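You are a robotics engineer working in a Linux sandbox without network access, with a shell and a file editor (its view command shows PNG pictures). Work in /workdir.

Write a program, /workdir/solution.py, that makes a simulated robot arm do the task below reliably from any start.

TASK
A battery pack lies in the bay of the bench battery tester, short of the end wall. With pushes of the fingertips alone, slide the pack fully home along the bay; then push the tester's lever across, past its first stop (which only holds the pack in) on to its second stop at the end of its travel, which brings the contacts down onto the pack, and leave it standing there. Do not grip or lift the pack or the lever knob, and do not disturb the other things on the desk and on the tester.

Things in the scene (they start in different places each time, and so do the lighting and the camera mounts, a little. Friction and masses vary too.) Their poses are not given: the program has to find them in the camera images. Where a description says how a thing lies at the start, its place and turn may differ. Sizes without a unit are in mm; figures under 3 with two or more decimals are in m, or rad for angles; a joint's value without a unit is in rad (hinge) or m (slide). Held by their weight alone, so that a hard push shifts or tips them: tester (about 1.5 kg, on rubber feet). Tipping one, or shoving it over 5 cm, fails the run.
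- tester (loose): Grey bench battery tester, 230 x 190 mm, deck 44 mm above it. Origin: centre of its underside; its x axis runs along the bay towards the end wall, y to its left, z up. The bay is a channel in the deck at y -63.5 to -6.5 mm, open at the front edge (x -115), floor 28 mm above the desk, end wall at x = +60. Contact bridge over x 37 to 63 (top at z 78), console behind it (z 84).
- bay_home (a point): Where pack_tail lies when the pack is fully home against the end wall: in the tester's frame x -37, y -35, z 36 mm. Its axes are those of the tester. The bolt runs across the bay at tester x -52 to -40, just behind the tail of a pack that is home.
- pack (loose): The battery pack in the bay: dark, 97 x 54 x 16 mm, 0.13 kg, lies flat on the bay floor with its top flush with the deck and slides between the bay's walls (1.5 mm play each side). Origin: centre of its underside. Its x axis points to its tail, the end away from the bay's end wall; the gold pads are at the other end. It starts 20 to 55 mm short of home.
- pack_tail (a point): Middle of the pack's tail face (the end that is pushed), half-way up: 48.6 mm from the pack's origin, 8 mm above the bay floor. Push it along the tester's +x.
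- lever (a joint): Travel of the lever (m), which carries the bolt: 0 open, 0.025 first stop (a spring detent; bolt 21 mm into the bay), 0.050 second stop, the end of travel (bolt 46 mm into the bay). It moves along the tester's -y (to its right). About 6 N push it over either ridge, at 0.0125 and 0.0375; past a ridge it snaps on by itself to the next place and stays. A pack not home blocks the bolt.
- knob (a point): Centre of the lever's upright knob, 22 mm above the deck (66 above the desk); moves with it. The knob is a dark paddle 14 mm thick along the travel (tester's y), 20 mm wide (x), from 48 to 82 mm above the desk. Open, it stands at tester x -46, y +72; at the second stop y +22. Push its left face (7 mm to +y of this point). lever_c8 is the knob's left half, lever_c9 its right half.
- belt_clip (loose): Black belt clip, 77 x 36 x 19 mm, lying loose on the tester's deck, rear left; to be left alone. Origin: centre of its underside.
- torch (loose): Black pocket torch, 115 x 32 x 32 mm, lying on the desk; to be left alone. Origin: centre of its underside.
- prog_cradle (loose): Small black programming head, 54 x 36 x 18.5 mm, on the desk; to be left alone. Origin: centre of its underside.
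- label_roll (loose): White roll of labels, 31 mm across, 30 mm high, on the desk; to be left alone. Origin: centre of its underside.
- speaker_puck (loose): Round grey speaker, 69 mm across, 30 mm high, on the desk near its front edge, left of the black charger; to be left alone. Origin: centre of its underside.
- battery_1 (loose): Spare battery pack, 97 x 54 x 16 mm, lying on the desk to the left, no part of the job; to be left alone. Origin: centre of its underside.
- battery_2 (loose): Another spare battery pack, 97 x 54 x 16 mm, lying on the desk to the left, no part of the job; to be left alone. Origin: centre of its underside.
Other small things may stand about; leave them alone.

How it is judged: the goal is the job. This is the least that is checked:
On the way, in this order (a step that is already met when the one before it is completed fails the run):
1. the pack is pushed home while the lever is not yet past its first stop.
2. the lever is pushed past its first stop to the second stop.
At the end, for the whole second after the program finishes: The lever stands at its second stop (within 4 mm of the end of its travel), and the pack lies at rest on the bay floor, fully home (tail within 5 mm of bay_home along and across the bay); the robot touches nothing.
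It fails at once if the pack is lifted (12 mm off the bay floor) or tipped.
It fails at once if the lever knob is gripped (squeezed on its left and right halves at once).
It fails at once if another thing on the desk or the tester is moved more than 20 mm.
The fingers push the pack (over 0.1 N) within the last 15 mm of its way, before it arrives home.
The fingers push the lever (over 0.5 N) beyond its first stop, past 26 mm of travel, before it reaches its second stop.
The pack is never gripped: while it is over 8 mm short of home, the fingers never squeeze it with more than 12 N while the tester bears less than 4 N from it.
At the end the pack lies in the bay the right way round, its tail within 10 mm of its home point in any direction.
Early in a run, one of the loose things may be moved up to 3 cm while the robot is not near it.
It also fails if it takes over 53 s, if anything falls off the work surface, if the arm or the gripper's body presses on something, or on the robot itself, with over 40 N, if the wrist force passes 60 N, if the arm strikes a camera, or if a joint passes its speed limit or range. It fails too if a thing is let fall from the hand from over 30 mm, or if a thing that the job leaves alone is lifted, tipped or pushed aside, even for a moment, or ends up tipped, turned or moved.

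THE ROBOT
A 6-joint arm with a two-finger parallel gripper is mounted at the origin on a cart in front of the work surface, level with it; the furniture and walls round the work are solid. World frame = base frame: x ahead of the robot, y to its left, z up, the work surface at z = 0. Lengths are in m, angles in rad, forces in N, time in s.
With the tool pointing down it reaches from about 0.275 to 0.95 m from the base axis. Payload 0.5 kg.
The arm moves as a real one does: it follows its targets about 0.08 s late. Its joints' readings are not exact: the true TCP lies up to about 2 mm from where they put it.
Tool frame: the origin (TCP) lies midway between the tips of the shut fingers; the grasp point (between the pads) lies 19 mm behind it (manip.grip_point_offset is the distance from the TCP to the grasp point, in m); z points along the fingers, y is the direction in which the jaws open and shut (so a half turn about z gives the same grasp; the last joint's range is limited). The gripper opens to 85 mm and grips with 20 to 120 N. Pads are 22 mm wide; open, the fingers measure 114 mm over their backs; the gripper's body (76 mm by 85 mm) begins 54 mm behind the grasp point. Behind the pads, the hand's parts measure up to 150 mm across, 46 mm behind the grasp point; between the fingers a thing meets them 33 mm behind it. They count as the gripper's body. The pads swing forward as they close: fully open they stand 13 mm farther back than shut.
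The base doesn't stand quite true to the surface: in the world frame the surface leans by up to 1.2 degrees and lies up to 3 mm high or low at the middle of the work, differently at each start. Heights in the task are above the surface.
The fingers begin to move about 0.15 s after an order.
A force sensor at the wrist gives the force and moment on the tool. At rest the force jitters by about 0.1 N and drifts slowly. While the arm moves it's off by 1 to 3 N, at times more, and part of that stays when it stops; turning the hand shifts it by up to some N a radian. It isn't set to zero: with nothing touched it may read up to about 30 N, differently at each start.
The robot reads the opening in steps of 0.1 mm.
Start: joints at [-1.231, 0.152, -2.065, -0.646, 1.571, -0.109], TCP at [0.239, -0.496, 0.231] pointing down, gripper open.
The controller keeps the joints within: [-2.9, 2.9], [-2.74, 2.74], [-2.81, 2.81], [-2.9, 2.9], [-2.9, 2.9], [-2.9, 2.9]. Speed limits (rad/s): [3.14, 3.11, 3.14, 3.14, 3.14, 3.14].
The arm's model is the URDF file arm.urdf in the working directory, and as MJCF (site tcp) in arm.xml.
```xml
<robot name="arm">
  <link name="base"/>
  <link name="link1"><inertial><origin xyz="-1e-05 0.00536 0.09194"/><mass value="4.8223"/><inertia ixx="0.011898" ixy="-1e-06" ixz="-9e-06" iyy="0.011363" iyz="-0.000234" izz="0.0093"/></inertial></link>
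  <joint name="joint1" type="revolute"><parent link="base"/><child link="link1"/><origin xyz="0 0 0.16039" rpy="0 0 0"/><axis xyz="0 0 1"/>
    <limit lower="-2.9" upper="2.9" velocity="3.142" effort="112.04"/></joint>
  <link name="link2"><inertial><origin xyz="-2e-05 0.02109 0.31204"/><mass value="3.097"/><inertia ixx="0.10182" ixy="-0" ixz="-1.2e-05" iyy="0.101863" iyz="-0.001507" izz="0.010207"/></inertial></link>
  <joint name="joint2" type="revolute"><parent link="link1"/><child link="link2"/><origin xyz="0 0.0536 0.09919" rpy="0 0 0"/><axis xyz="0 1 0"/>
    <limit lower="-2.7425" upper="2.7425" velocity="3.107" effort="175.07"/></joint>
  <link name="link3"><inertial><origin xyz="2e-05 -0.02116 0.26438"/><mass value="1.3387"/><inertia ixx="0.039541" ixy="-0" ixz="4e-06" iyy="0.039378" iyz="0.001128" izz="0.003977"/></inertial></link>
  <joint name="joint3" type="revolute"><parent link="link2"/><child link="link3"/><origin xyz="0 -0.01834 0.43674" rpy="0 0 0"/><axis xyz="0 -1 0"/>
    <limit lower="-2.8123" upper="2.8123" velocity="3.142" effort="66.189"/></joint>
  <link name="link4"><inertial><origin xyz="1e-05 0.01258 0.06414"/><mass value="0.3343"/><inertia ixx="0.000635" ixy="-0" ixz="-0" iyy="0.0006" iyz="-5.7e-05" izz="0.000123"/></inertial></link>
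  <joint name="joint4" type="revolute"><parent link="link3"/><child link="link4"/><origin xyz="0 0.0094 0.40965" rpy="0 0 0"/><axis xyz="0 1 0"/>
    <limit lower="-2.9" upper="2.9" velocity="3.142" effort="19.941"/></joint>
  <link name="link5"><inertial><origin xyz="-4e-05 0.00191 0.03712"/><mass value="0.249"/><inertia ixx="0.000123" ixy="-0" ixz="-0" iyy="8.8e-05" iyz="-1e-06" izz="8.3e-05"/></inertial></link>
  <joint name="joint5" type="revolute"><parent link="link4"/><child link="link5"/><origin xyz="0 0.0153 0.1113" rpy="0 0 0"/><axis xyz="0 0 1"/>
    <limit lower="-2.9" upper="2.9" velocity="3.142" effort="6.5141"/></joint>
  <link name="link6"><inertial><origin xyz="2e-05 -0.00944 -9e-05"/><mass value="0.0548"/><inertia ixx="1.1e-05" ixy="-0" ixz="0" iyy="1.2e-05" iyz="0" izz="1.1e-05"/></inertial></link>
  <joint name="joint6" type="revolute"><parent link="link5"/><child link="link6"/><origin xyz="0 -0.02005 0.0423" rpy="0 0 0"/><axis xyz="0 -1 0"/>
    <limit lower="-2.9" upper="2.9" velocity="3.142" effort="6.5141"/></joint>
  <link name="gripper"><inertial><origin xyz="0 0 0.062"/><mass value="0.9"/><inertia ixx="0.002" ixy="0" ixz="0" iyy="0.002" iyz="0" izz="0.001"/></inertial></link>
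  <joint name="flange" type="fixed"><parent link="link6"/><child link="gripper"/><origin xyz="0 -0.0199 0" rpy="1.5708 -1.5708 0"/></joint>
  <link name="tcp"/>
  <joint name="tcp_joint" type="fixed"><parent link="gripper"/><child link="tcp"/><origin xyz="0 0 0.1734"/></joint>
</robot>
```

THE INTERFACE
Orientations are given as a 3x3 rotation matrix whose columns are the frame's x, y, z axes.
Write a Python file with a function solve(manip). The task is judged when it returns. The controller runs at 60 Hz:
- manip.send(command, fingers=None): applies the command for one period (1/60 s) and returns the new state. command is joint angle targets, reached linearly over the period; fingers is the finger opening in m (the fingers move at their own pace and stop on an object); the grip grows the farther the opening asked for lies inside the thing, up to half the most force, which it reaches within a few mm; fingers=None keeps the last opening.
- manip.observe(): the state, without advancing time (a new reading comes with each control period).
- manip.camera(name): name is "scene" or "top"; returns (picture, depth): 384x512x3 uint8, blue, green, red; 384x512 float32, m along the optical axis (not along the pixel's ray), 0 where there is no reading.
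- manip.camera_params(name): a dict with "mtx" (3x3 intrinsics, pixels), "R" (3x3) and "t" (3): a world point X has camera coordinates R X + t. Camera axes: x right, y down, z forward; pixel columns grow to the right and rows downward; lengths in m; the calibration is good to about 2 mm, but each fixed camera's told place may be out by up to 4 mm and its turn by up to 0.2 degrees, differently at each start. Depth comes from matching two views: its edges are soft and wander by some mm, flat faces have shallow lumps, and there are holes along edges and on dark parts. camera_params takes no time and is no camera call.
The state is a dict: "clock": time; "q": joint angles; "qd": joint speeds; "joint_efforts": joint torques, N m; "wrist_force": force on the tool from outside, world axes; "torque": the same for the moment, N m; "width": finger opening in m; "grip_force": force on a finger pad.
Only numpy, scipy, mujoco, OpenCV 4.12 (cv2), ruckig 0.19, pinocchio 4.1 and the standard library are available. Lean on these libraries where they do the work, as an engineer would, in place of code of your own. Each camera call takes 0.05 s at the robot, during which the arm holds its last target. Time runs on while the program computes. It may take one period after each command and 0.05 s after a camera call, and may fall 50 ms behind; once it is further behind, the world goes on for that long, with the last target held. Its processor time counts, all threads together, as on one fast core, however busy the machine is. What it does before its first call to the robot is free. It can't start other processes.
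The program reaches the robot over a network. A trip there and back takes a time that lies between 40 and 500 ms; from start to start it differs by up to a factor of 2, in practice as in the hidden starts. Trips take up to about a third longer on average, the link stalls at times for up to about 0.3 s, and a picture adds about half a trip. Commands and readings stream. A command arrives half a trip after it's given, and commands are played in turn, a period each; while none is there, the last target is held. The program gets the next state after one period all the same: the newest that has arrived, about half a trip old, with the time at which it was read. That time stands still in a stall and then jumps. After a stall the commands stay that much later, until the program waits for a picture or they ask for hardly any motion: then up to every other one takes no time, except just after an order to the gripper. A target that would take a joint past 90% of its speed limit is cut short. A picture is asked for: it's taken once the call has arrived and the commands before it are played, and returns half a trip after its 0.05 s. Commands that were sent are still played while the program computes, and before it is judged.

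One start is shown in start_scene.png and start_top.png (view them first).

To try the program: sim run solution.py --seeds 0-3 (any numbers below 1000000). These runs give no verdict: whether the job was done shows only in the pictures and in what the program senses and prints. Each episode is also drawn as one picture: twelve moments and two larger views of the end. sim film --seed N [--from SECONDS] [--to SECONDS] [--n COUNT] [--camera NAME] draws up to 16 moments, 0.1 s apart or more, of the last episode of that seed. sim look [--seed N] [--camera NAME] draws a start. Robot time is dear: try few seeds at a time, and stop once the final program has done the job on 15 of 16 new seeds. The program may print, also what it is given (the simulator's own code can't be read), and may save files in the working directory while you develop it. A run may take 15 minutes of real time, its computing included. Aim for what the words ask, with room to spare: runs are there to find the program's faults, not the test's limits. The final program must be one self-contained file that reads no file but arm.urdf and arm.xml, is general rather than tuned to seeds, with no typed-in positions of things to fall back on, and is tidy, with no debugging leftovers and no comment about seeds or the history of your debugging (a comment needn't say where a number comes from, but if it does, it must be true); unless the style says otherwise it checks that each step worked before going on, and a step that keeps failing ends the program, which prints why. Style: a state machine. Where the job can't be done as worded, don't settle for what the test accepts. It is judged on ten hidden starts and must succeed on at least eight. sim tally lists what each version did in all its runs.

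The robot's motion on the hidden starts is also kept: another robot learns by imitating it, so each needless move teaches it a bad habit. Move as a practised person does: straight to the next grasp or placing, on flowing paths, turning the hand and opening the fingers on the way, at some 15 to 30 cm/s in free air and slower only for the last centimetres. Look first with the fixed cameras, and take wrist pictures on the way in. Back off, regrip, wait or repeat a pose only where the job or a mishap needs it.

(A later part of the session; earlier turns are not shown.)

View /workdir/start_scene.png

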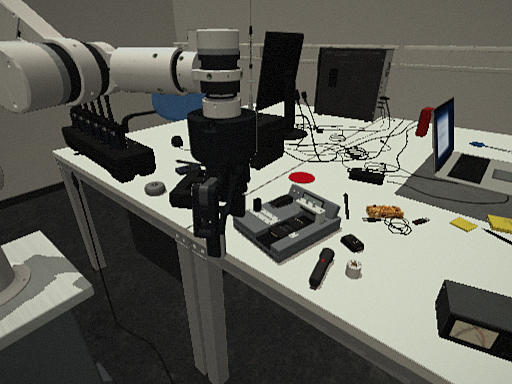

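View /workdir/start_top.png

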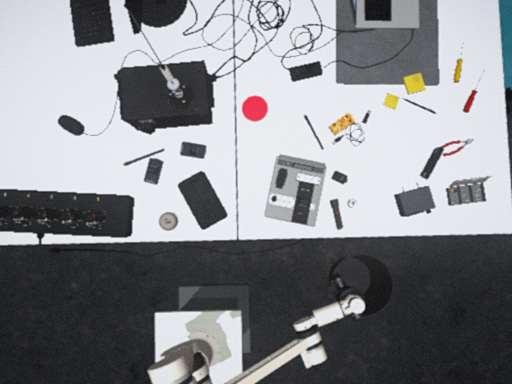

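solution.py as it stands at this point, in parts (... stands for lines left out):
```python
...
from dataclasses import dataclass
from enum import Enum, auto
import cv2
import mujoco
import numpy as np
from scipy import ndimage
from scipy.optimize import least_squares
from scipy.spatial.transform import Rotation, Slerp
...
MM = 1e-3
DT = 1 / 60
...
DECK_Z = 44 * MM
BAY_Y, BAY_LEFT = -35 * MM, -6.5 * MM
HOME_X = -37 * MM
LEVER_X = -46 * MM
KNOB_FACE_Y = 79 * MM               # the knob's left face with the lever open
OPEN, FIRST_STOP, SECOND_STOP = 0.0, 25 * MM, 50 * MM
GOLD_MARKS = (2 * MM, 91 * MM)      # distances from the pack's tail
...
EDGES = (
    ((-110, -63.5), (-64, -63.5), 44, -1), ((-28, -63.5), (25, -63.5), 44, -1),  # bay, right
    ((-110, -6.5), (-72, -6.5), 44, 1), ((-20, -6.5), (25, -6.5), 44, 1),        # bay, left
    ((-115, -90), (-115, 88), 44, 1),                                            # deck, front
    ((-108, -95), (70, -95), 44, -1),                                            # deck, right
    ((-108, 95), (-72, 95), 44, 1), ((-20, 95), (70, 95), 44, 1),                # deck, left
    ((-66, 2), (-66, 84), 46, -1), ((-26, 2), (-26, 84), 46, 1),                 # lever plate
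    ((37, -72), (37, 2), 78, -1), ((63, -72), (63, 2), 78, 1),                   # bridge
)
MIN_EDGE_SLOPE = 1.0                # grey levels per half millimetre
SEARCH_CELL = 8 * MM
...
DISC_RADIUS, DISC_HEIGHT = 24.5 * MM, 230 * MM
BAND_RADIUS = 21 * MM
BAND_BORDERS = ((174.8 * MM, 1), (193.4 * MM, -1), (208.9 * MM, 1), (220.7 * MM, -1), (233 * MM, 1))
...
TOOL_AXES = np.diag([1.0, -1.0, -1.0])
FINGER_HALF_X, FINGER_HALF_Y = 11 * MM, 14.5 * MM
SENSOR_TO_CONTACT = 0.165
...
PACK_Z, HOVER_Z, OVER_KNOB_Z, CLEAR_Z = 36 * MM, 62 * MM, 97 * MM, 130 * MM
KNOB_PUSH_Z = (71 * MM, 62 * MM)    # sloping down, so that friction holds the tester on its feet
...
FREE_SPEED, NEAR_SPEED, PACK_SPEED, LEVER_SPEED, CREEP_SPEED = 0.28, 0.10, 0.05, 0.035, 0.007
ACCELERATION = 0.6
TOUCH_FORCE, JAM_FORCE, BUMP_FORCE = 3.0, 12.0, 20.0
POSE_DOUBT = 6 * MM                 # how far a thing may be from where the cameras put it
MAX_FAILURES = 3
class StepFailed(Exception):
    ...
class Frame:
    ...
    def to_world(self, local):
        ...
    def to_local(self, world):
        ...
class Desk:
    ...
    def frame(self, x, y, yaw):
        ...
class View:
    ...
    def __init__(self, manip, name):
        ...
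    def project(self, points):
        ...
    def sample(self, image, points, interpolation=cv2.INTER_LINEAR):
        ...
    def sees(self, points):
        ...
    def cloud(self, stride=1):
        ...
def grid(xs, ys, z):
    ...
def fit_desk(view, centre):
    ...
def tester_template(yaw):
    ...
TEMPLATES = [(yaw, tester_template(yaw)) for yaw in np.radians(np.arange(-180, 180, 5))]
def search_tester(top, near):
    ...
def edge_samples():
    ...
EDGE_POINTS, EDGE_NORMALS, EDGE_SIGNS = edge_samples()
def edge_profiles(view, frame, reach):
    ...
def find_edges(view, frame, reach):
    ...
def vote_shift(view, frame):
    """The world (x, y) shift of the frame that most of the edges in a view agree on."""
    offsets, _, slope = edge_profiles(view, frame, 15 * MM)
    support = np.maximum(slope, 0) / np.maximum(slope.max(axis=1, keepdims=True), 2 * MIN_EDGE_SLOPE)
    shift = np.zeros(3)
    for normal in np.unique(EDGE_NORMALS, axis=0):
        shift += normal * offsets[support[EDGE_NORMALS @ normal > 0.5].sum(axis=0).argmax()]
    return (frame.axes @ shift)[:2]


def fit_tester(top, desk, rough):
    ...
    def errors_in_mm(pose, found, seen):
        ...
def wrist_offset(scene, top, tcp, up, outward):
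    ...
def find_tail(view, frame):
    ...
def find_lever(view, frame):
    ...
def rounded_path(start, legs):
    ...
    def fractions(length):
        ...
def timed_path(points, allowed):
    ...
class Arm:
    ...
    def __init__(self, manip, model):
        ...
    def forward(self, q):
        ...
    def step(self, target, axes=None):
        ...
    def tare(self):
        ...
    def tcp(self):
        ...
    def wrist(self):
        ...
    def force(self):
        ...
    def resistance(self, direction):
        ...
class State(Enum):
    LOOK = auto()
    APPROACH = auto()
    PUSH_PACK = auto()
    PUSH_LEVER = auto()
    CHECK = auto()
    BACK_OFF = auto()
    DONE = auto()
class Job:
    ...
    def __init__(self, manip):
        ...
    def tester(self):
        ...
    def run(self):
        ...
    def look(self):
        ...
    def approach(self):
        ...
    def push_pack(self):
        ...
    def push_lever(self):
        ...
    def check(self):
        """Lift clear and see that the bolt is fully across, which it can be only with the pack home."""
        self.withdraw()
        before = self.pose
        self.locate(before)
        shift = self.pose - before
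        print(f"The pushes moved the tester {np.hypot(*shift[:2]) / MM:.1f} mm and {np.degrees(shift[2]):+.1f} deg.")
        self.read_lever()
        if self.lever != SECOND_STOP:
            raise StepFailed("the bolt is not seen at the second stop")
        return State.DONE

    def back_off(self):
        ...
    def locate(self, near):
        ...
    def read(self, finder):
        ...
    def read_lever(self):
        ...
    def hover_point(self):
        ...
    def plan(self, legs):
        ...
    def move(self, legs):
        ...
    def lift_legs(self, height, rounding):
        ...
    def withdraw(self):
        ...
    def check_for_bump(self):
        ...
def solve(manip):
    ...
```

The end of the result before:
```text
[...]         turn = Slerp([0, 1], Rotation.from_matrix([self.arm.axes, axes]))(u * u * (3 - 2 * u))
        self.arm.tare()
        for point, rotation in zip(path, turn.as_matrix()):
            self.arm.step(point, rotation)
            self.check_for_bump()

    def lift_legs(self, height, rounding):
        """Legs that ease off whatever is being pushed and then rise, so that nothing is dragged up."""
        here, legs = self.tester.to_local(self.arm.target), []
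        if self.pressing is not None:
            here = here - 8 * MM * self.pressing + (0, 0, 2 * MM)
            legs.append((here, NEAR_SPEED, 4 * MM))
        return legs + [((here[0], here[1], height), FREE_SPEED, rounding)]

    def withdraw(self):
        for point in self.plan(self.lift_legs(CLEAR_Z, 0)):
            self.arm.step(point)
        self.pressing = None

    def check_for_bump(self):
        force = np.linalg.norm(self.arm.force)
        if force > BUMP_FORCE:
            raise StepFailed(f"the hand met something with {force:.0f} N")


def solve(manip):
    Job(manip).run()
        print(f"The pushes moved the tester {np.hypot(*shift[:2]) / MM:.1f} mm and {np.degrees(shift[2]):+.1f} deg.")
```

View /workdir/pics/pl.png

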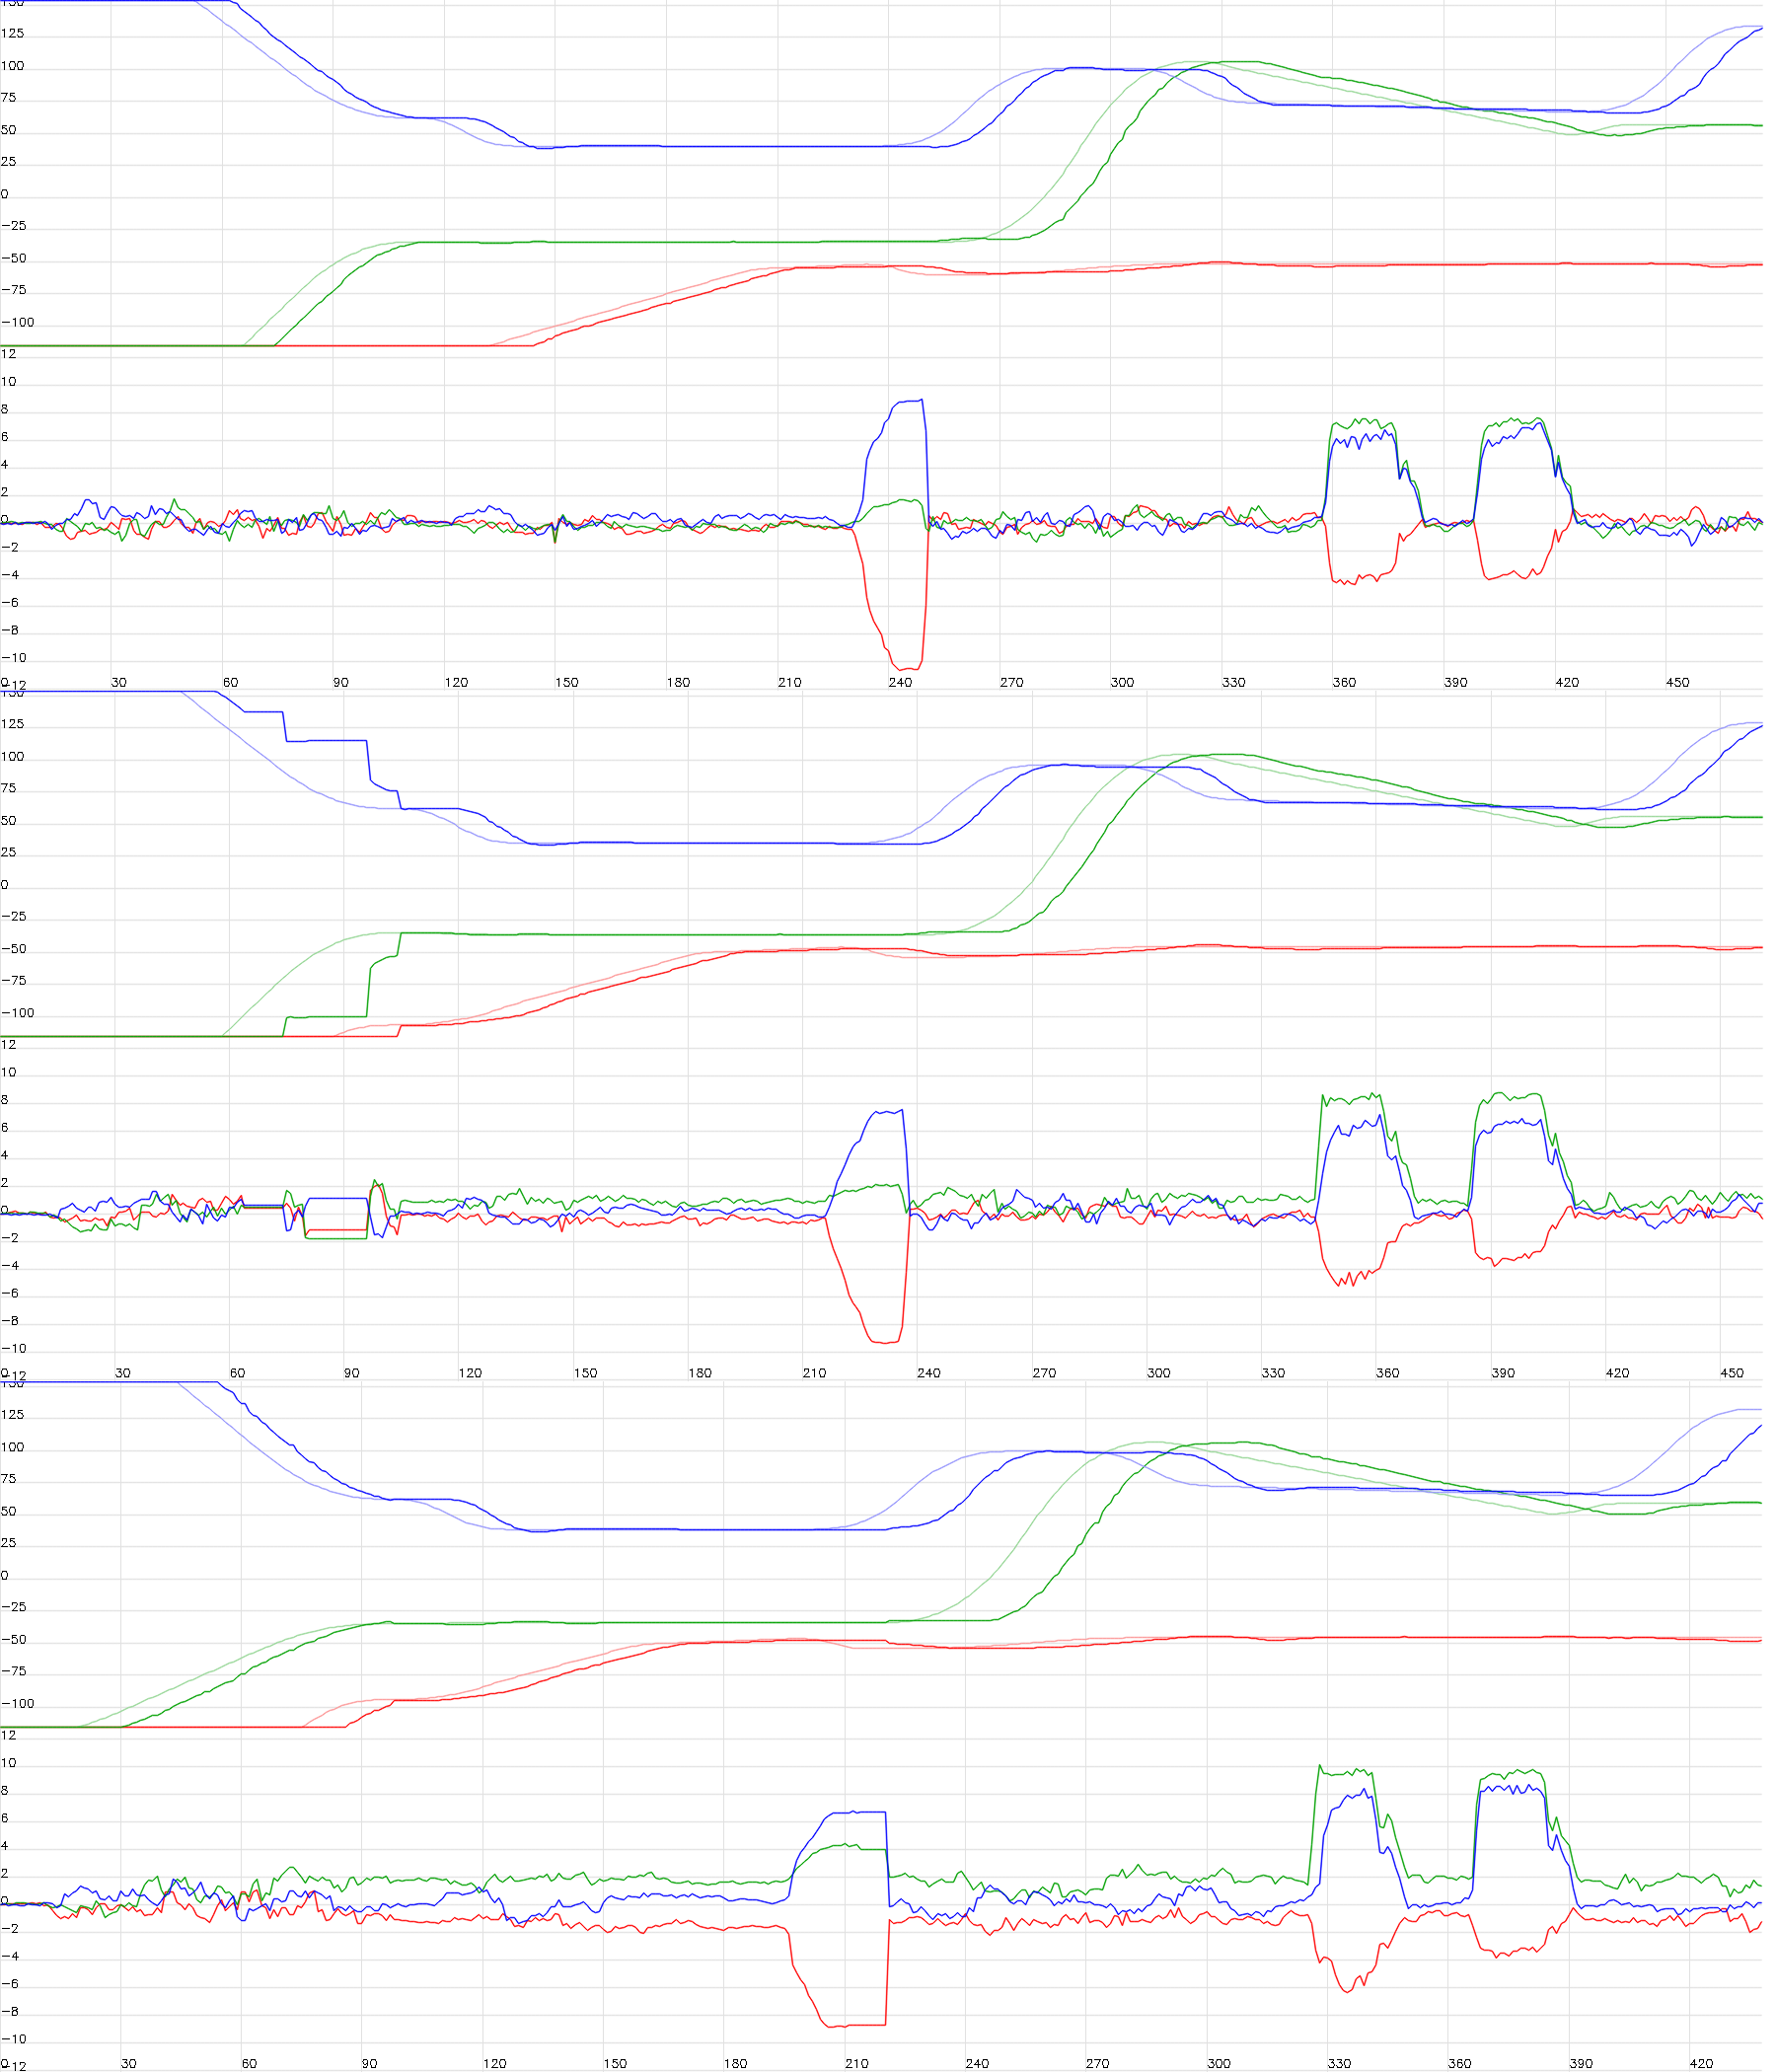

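```bash
cd /workdir; python - <<'E'
s=open('solution.py').read()
s=s.replace('''        shift = self.pose - before
        print(f"The pushes moved the tester {np.hypot(*shift[:2]) / MM:.1f} mm and {np.degrees(shift[2]):+.1f} deg.")
''','''        dx, dy, turn = self.pose - before
        print(f"The pushes moved the tester {np.hypot(dx, dy) / MM:.1f} mm and {np.degrees(turn):+.1f} deg.")
''')
open('solution.py','w').write(s)
exec(s)
import pickle,glob
rng=np.random.default_rng(0)
class M:
    def __init__(s,L): s.L=L; s.i=iter(L['pics'])
    def camera(s,n): return next(s.i)[1]
    def camera_params(s,n): return s.L['params'][n]
e=[];ro=[]
for f in glob.glob('old/*')+glob.glob('logs/*')+glob.glob('probe/*'):
    L=pickle.load(open(f,'rb')); m=M(L); p=None
    for k in range(len(L['pics'])//2):
        sc,top=View(m,'scene'),View(m,'top'); near=None if p is None else p+rng.uniform(-1,1,3)*(.022,.022,.15)
        r=search_tester(top,near); d=fit_desk(sc,r[:2]); p=fit_tester(top,d,r); ro.append(abs(d.frame(*p).to_local(d.frame(*r).origin))[:2])
        for j in range(8):
            try: e.append(np.linalg.norm((fit_tester(top,d,r+rng.uniform(-1,1,3)*(.004,.004,.03))-p)[:2]))
            except StepFailed: e.append(1)
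print(len(e),np.sort(e)[-6:]*1e3,'rough err max',np.max(ro,0)*1e3)
E
```

```text
544 [0.05205526 0.05300167 0.05464197 0.05548001 0.05918765 0.10233338] rough err max [11.24502699  6.30781343]
```

```bash
cd /workdir; sed -i 's/edge_profiles(view, frame, 15 \* MM)/edge_profiles(view, frame, 18 * MM)/' solution.py; python dev/g.py | tail -1; sim run solution.py --seeds 300-307 | grep -v -e drawn -e printed:
```

```text
202 [-0.6  2.2  0.4] [0.6 0.7 1.3]
seed 300: ran (9.67 s, 0.18 s of it while the program computed)
  peaks (forces smoothed over 0.04 s; joint_speed as a share of its limit): {'wrist_N': 11.35, 'joint_speed': 0.15}
    End wall felt -1.1 mm from where it was seen.
    The pushes moved the tester 1.3 mm and +0.6 deg.
    Done: the pack is home and the lever stands at its second stop.
seed 301: ran (9.88 s, 0.14 s of it while the program computed)
  peaks (forces smoothed over 0.04 s; joint_speed as a share of its limit): {'wrist_N': 12.12, 'joint_speed': 0.24}
    End wall felt +0.7 mm from where it was seen.
    The pushes moved the tester 0.6 mm and +0.1 deg.
    Done: the pack is home and the lever stands at its second stop.
seed 302: ran (10.58 s, 0.2 s of it while the program computed)
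  peaks (forces smoothed over 0.04 s; joint_speed as a share of its limit): {'wrist_N': 10.68, 'joint_speed': 0.23}
    End wall felt -0.5 mm from where it was seen.
    The pushes moved the tester 0.3 mm and +1.1 deg.
    Done: the pack is home and the lever stands at its second stop.
seed 303: ran (9.65 s, 0.06 s of it while the program computed)
  peaks (forces smoothed over 0.04 s; joint_speed as a share of its limit): {'wrist_N': 11.3, 'joint_speed': 0.14}
    End wall felt -0.4 mm from where it was seen.
    The pushes moved the tester 1.0 mm and +0.0 deg.
    Done: the pack is home and the lever stands at its second stop.
seed 304: ran (10.72 s, 0.17 s of it while the program computed)
  peaks (forces smoothed over 0.04 s; joint_speed as a share of its limit): {'wrist_N': 13.91, 'joint_speed': 0.24}
    End wall felt +0.4 mm from where it was seen.
    The pushes moved the tester 1.2 mm and +0.3 deg.
    Done: the pack is home and the lever stands at its second stop.
seed 305: ran (10.44 s, 0.12 s of it while the program computed)
  peaks (forces smoothed over 0.04 s; joint_speed as a share of its limit): {'wrist_N': 10.62, 'joint_speed': 0.18}
    End wall felt +0.8 mm from where it was seen.
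    The pushes moved the tester 0.4 mm and +0.4 deg.
    Done: the pack is home and the lever stands at its second stop.
seed 306: ran (10.26 s, 0.16 s of it while the program computed)
  peaks (forces smoothed over 0.04 s; joint_speed as a share of its limit): {'wrist_N': 12.0, 'joint_speed': 0.22}
    End wall felt -0.2 mm from where it was seen.
    The pushes moved the tester 1.4 mm and +0.7 deg.
    Done: the pack is home and the lever stands at its second stop.
seed 307: ran (10.07 s, 0.1 s of it while the program computed)
  peaks (forces smoothed over 0.04 s; joint_speed as a share of its limit): {'wrist_N': 11.39, 'joint_speed': 0.19}
    End wall felt -1.9 mm from where it was seen.
    The pushes moved the tester 0.4 mm and +0.4 deg.
    Done: the pack is home and the lever stands at its second stop.
8 run
```

```bash
cd /workdir; sim run solution.py --seeds 308-315 | grep -v -e drawn -e printed:; python - <<'E'
import cv2,glob,numpy as np
fs=sorted([f for f in glob.glob('pics/film_*_3[01][0-9].png')],key=lambda f:f[-7:])
t=[cv2.resize((255*(cv2.imread(f)[850:1010,830:1054]/255)**.6).astype(np.uint8),(476,340),interpolation=cv2.INTER_CUBIC) for f in fs]
cv2.imwrite('pics/ends.png',np.vstack([np.hstack(t[i:i+4]) for i in range(0,16,4)]))
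E
sim tally | tail -5; sed -n 1,66p solution.py
```

View /workdir/pics/ends.png

```text
seed 308: ran (10.77 s, 0.24 s of it while the program computed)
  peaks (forces smoothed over 0.04 s; joint_speed as a share of its limit): {'wrist_N': 13.12, 'joint_speed': 0.15}
    End wall felt -0.9 mm from where it was seen.
    The pushes moved the tester 0.5 mm and +0.2 deg.
    Done: the pack is home and the lever stands at its second stop.
seed 309: ran (10.14 s, 0.27 s of it while the program computed)
  peaks (forces smoothed over 0.04 s; joint_speed as a share of its limit): {'wrist_N': 10.18, 'joint_speed': 0.18}
    End wall felt -1.5 mm from where it was seen.
    The pushes moved the tester 0.7 mm and +0.9 deg.
    Done: the pack is home and the lever stands at its second stop.
seed 310: ran (10.54 s, 0.29 s of it while the program computed)
  peaks (forces smoothed over 0.04 s; joint_speed as a share of its limit): {'wrist_N': 17.6, 'joint_speed': 0.22}
    End wall felt +1.3 mm from where it was seen.
    The pushes moved the tester 0.3 mm and +0.5 deg.
    Done: the pack is home and the lever stands at its second stop.
seed 311: ran (10.22 s, 0.24 s of it while the program computed)
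  peaks (forces smoothed over 0.04 s; joint_speed as a share of its limit): {'wrist_N': 11.02, 'joint_speed': 0.18}
    End wall felt -1.5 mm from where it was seen.
    The pushes moved the tester 0.6 mm and +0.2 deg.
    Done: the pack is home and the lever stands at its second stop.
seed 312: ran (10.17 s)
  peaks (forces smoothed over 0.04 s; joint_speed as a share of its limit): {'wrist_N': 16.84, 'joint_speed': 0.15}
    End wall felt -1.0 mm from where it was seen.
    The pushes moved the tester 0.3 mm and +0.2 deg.
    Done: the pack is home and the lever stands at its second stop.
seed 313: ran (9.7 s, 0.11 s of it while the program computed)
  peaks (forces smoothed over 0.04 s; joint_speed as a share of its limit): {'wrist_N': 11.24, 'joint_speed': 0.14}
    End wall felt -1.9 mm from where it was seen.
    The pushes moved the tester 0.7 mm and +0.3 deg.
    Done: the pack is home and the lever stands at its second stop.
seed 314: ran (10.39 s, 0.21 s of it while the program computed)
  peaks (forces smoothed over 0.04 s; joint_speed as a share of its limit): {'wrist_N': 12.13, 'joint_speed': 0.19}
    End wall felt -0.2 mm from where it was seen.
    The pushes moved the tester 0.5 mm and +0.2 deg.
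    Done: the pack is home and the lever stands at its second stop.
seed 315: ran (9.77 s, 0.1 s of it while the program computed)
  peaks (forces smoothed over 0.04 s; joint_speed as a share of its limit): {'wrist_N': 11.2, 'joint_speed': 0.18}
    End wall felt -1.2 mm from where it was seen.
    The pushes moved the tester 1.3 mm and +0.7 deg.
    Done: the pack is home and the lever stands at its second stop.
8 run
version 10, solution.py: 8 runs, on seeds 200-207; peak wrist force 26 N, highest fall 0 mm, largest shift of a thing to be left alone 7 mm
version 11, dev/x.py: 2 runs, on seeds 204-205; peak wrist force 25 N, highest fall 0 mm, largest shift of a thing to be left alone 7 mm
version 12, dev/z.py: 7 runs, on seeds 0-2,4,203-205; peak wrist force 25 N, highest fall 0 mm, largest shift of a thing to be left alone 0 mm
version 13, dev/x.py: 3 runs, on seeds 111,204-205; peak wrist force 14 N, highest fall 0 mm, largest shift of a thing to be left alone 0 mm
version 14, solution.py as it stands: 16 runs, on seeds 300-315; peak wrist force 18 N, highest fall 0 mm, largest shift of a thing to be left alone 0 mm
"""Slide the battery pack home in the tester, then push the lever to its second stop.

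The top camera gives the tester's place and the scene camera the desk's height; a sighting
of the wrist in both takes out their calibration errors. Both pushes are made with the shut
fingers, and the wrist sensor tells where the end wall and the knob really are.
Lengths are in m; points called "local" are in the tester's frame.
"""
from dataclasses import dataclass
from enum import Enum, auto

import cv2
import mujoco
import numpy as np
from scipy import ndimage
from scipy.optimize import least_squares
from scipy.spatial.transform import Rotation, Slerp

cv2.setNumThreads(1)

MM = 1e-3
DT = 1 / 60

# The tester and the pack, in their own frames.
DECK_Z = 44 * MM
BAY_Y, BAY_LEFT = -35 * MM, -6.5 * MM
HOME_X = -37 * MM
LEVER_X = -46 * MM
KNOB_FACE_Y = 79 * MM               # the knob's left face with the lever open
OPEN, FIRST_STOP, SECOND_STOP = 0.0, 25 * MM, 50 * MM
GOLD_MARKS = (2 * MM, 91 * MM)      # distances from the pack's tail

# Edges that show from above, in mm: from (x, y), to (x, y), height, and whether the side to
# the left of that direction is the brighter (+1) or the darker (-1).
EDGES = (
    ((-110, -63.5), (-64, -63.5), 44, -1), ((-28, -63.5), (25, -63.5), 44, -1),  # bay, right
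    ((-110, -6.5), (-72, -6.5), 44, 1), ((-20, -6.5), (25, -6.5), 44, 1),        # bay, left
    ((-115, -90), (-115, 88), 44, 1),                                            # deck, front
    ((-108, -95), (70, -95), 44, -1),                                            # deck, right
    ((-108, 95), (-72, 95), 44, 1), ((-20, 95), (70, 95), 44, 1),                # deck, left
    ((-66, 2), (-66, 84), 46, -1), ((-26, 2), (-26, 84), 46, 1),                 # lever plate
    ((37, -72), (37, 2), 78, -1), ((63, -72), (63, 2), 78, 1),                   # bridge
)
MIN_EDGE_SLOPE = 1.0                # grey levels per half millimetre
SEARCH_CELL = 8 * MM

# The wrist, with heights above the TCP: the white disc it shows from above, and the borders
# between its dark and white bands, with the sign of the change in brightness going up.
DISC_RADIUS, DISC_HEIGHT = 24.5 * MM, 230 * MM
BAND_RADIUS = 21 * MM
BAND_BORDERS = ((174.8 * MM, 1), (193.4 * MM, -1), (208.9 * MM, 1), (220.7 * MM, -1), (233 * MM, 1))

# The shut fingers. The jaws lie across the bay: the pads' flat sides push the pack (a
# finger's tapered back would ride on its edge and drag it), and a finger's back pushes the knob.
TOOL_AXES = np.diag([1.0, -1.0, -1.0])
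FINGER_HALF_X, FINGER_HALF_Y = 11 * MM, 14.5 * MM
SENSOR_TO_CONTACT = 0.165

# Heights of the fingertips above the desk.
PACK_Z, HOVER_Z, OVER_KNOB_Z, CLEAR_Z = 36 * MM, 62 * MM, 97 * MM, 130 * MM
KNOB_PUSH_Z = (71 * MM, 62 * MM)    # sloping down, so that friction holds the tester on its feet

# Speeds (m/s), acceleration (m/s^2) and forces (N).
FREE_SPEED, NEAR_SPEED, PACK_SPEED, LEVER_SPEED, CREEP_SPEED = 0.28, 0.10, 0.05, 0.035, 0.007
ACCELERATION = 0.6
TOUCH_FORCE, JAM_FORCE, BUMP_FORCE = 3.0, 12.0, 20.0
```

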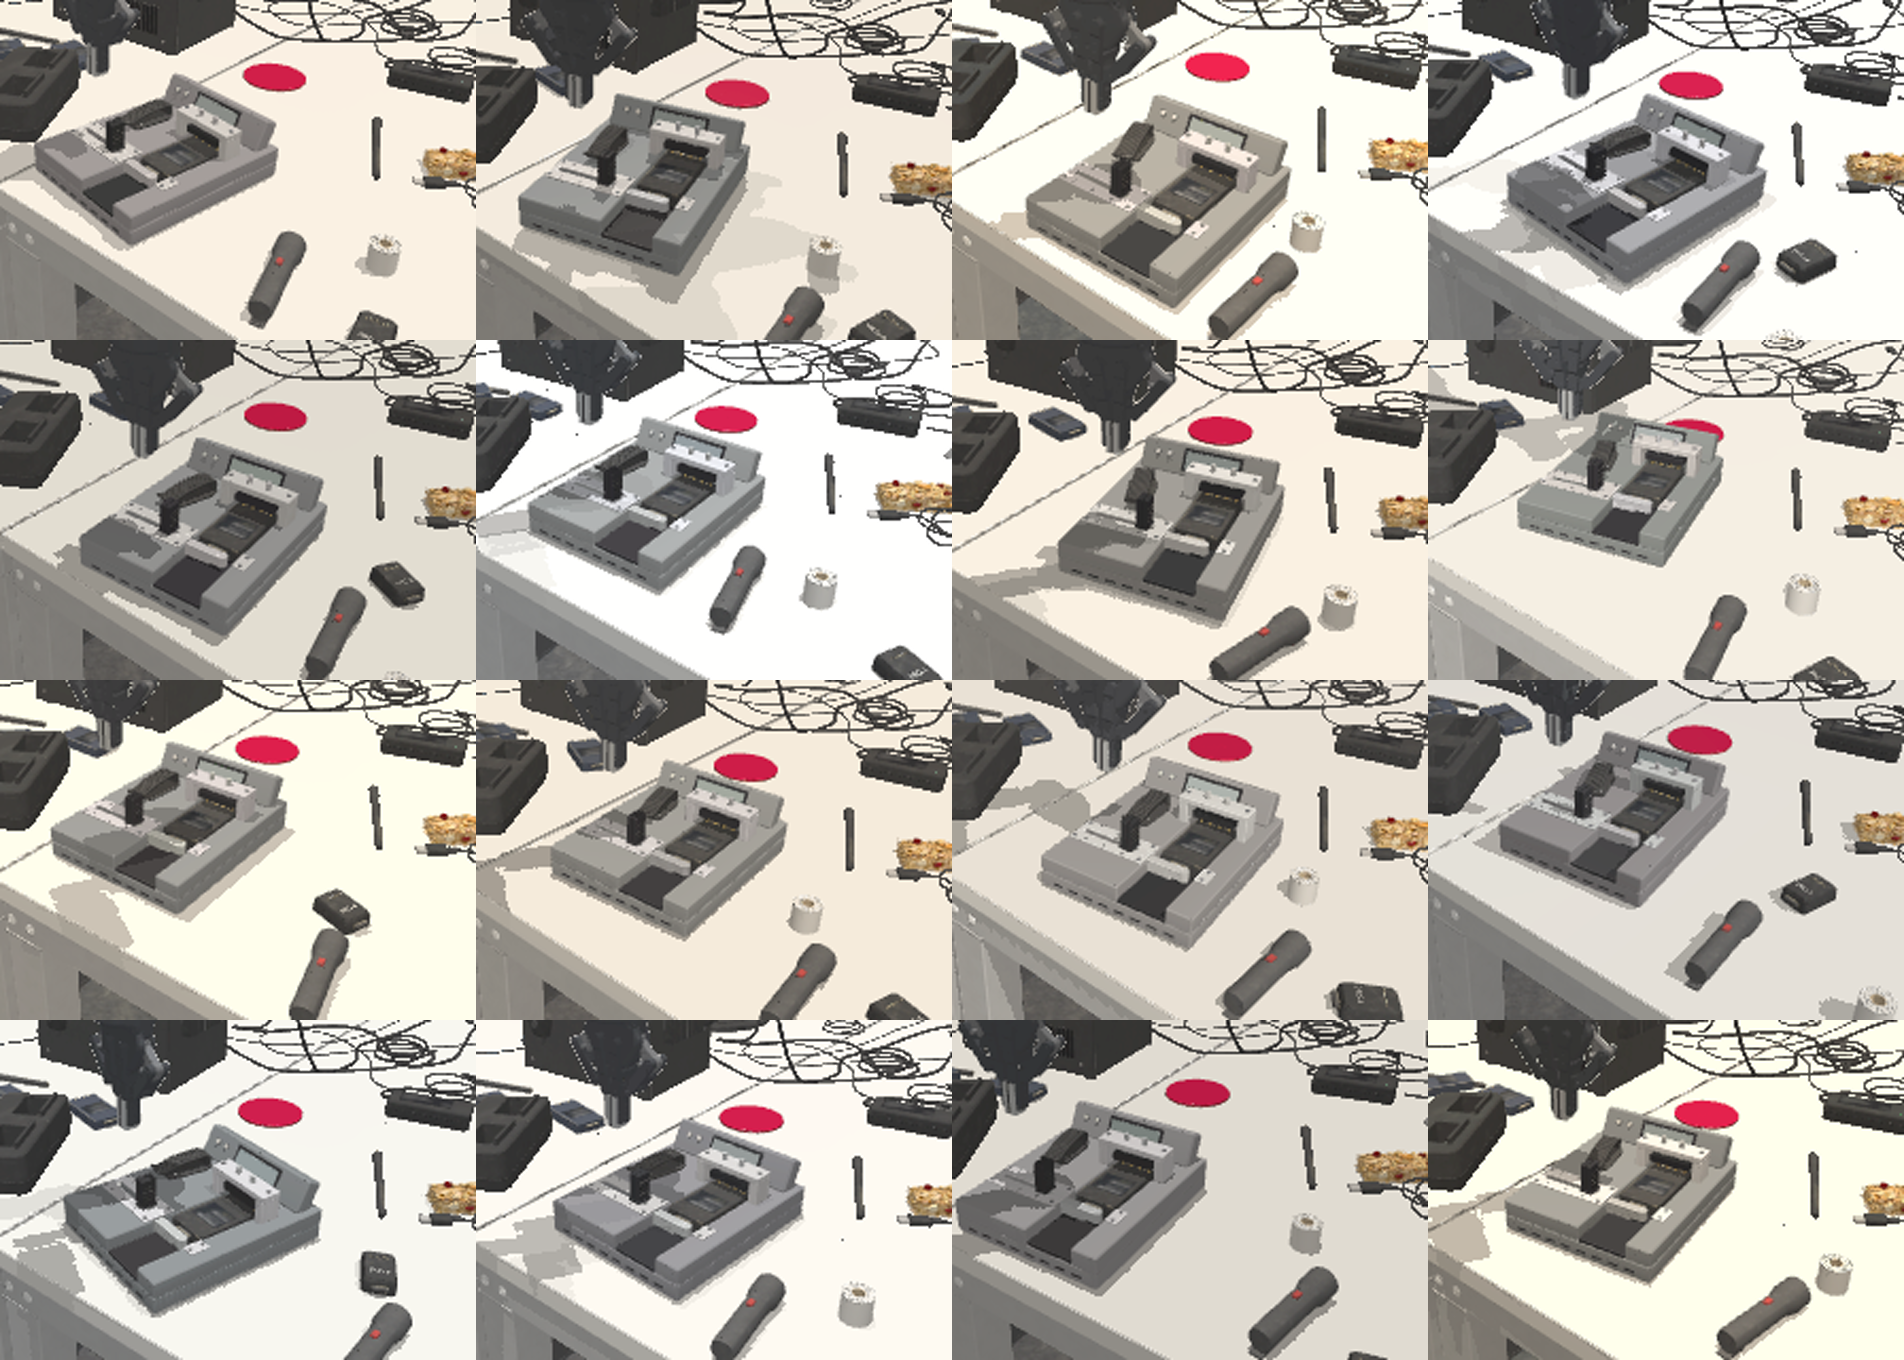

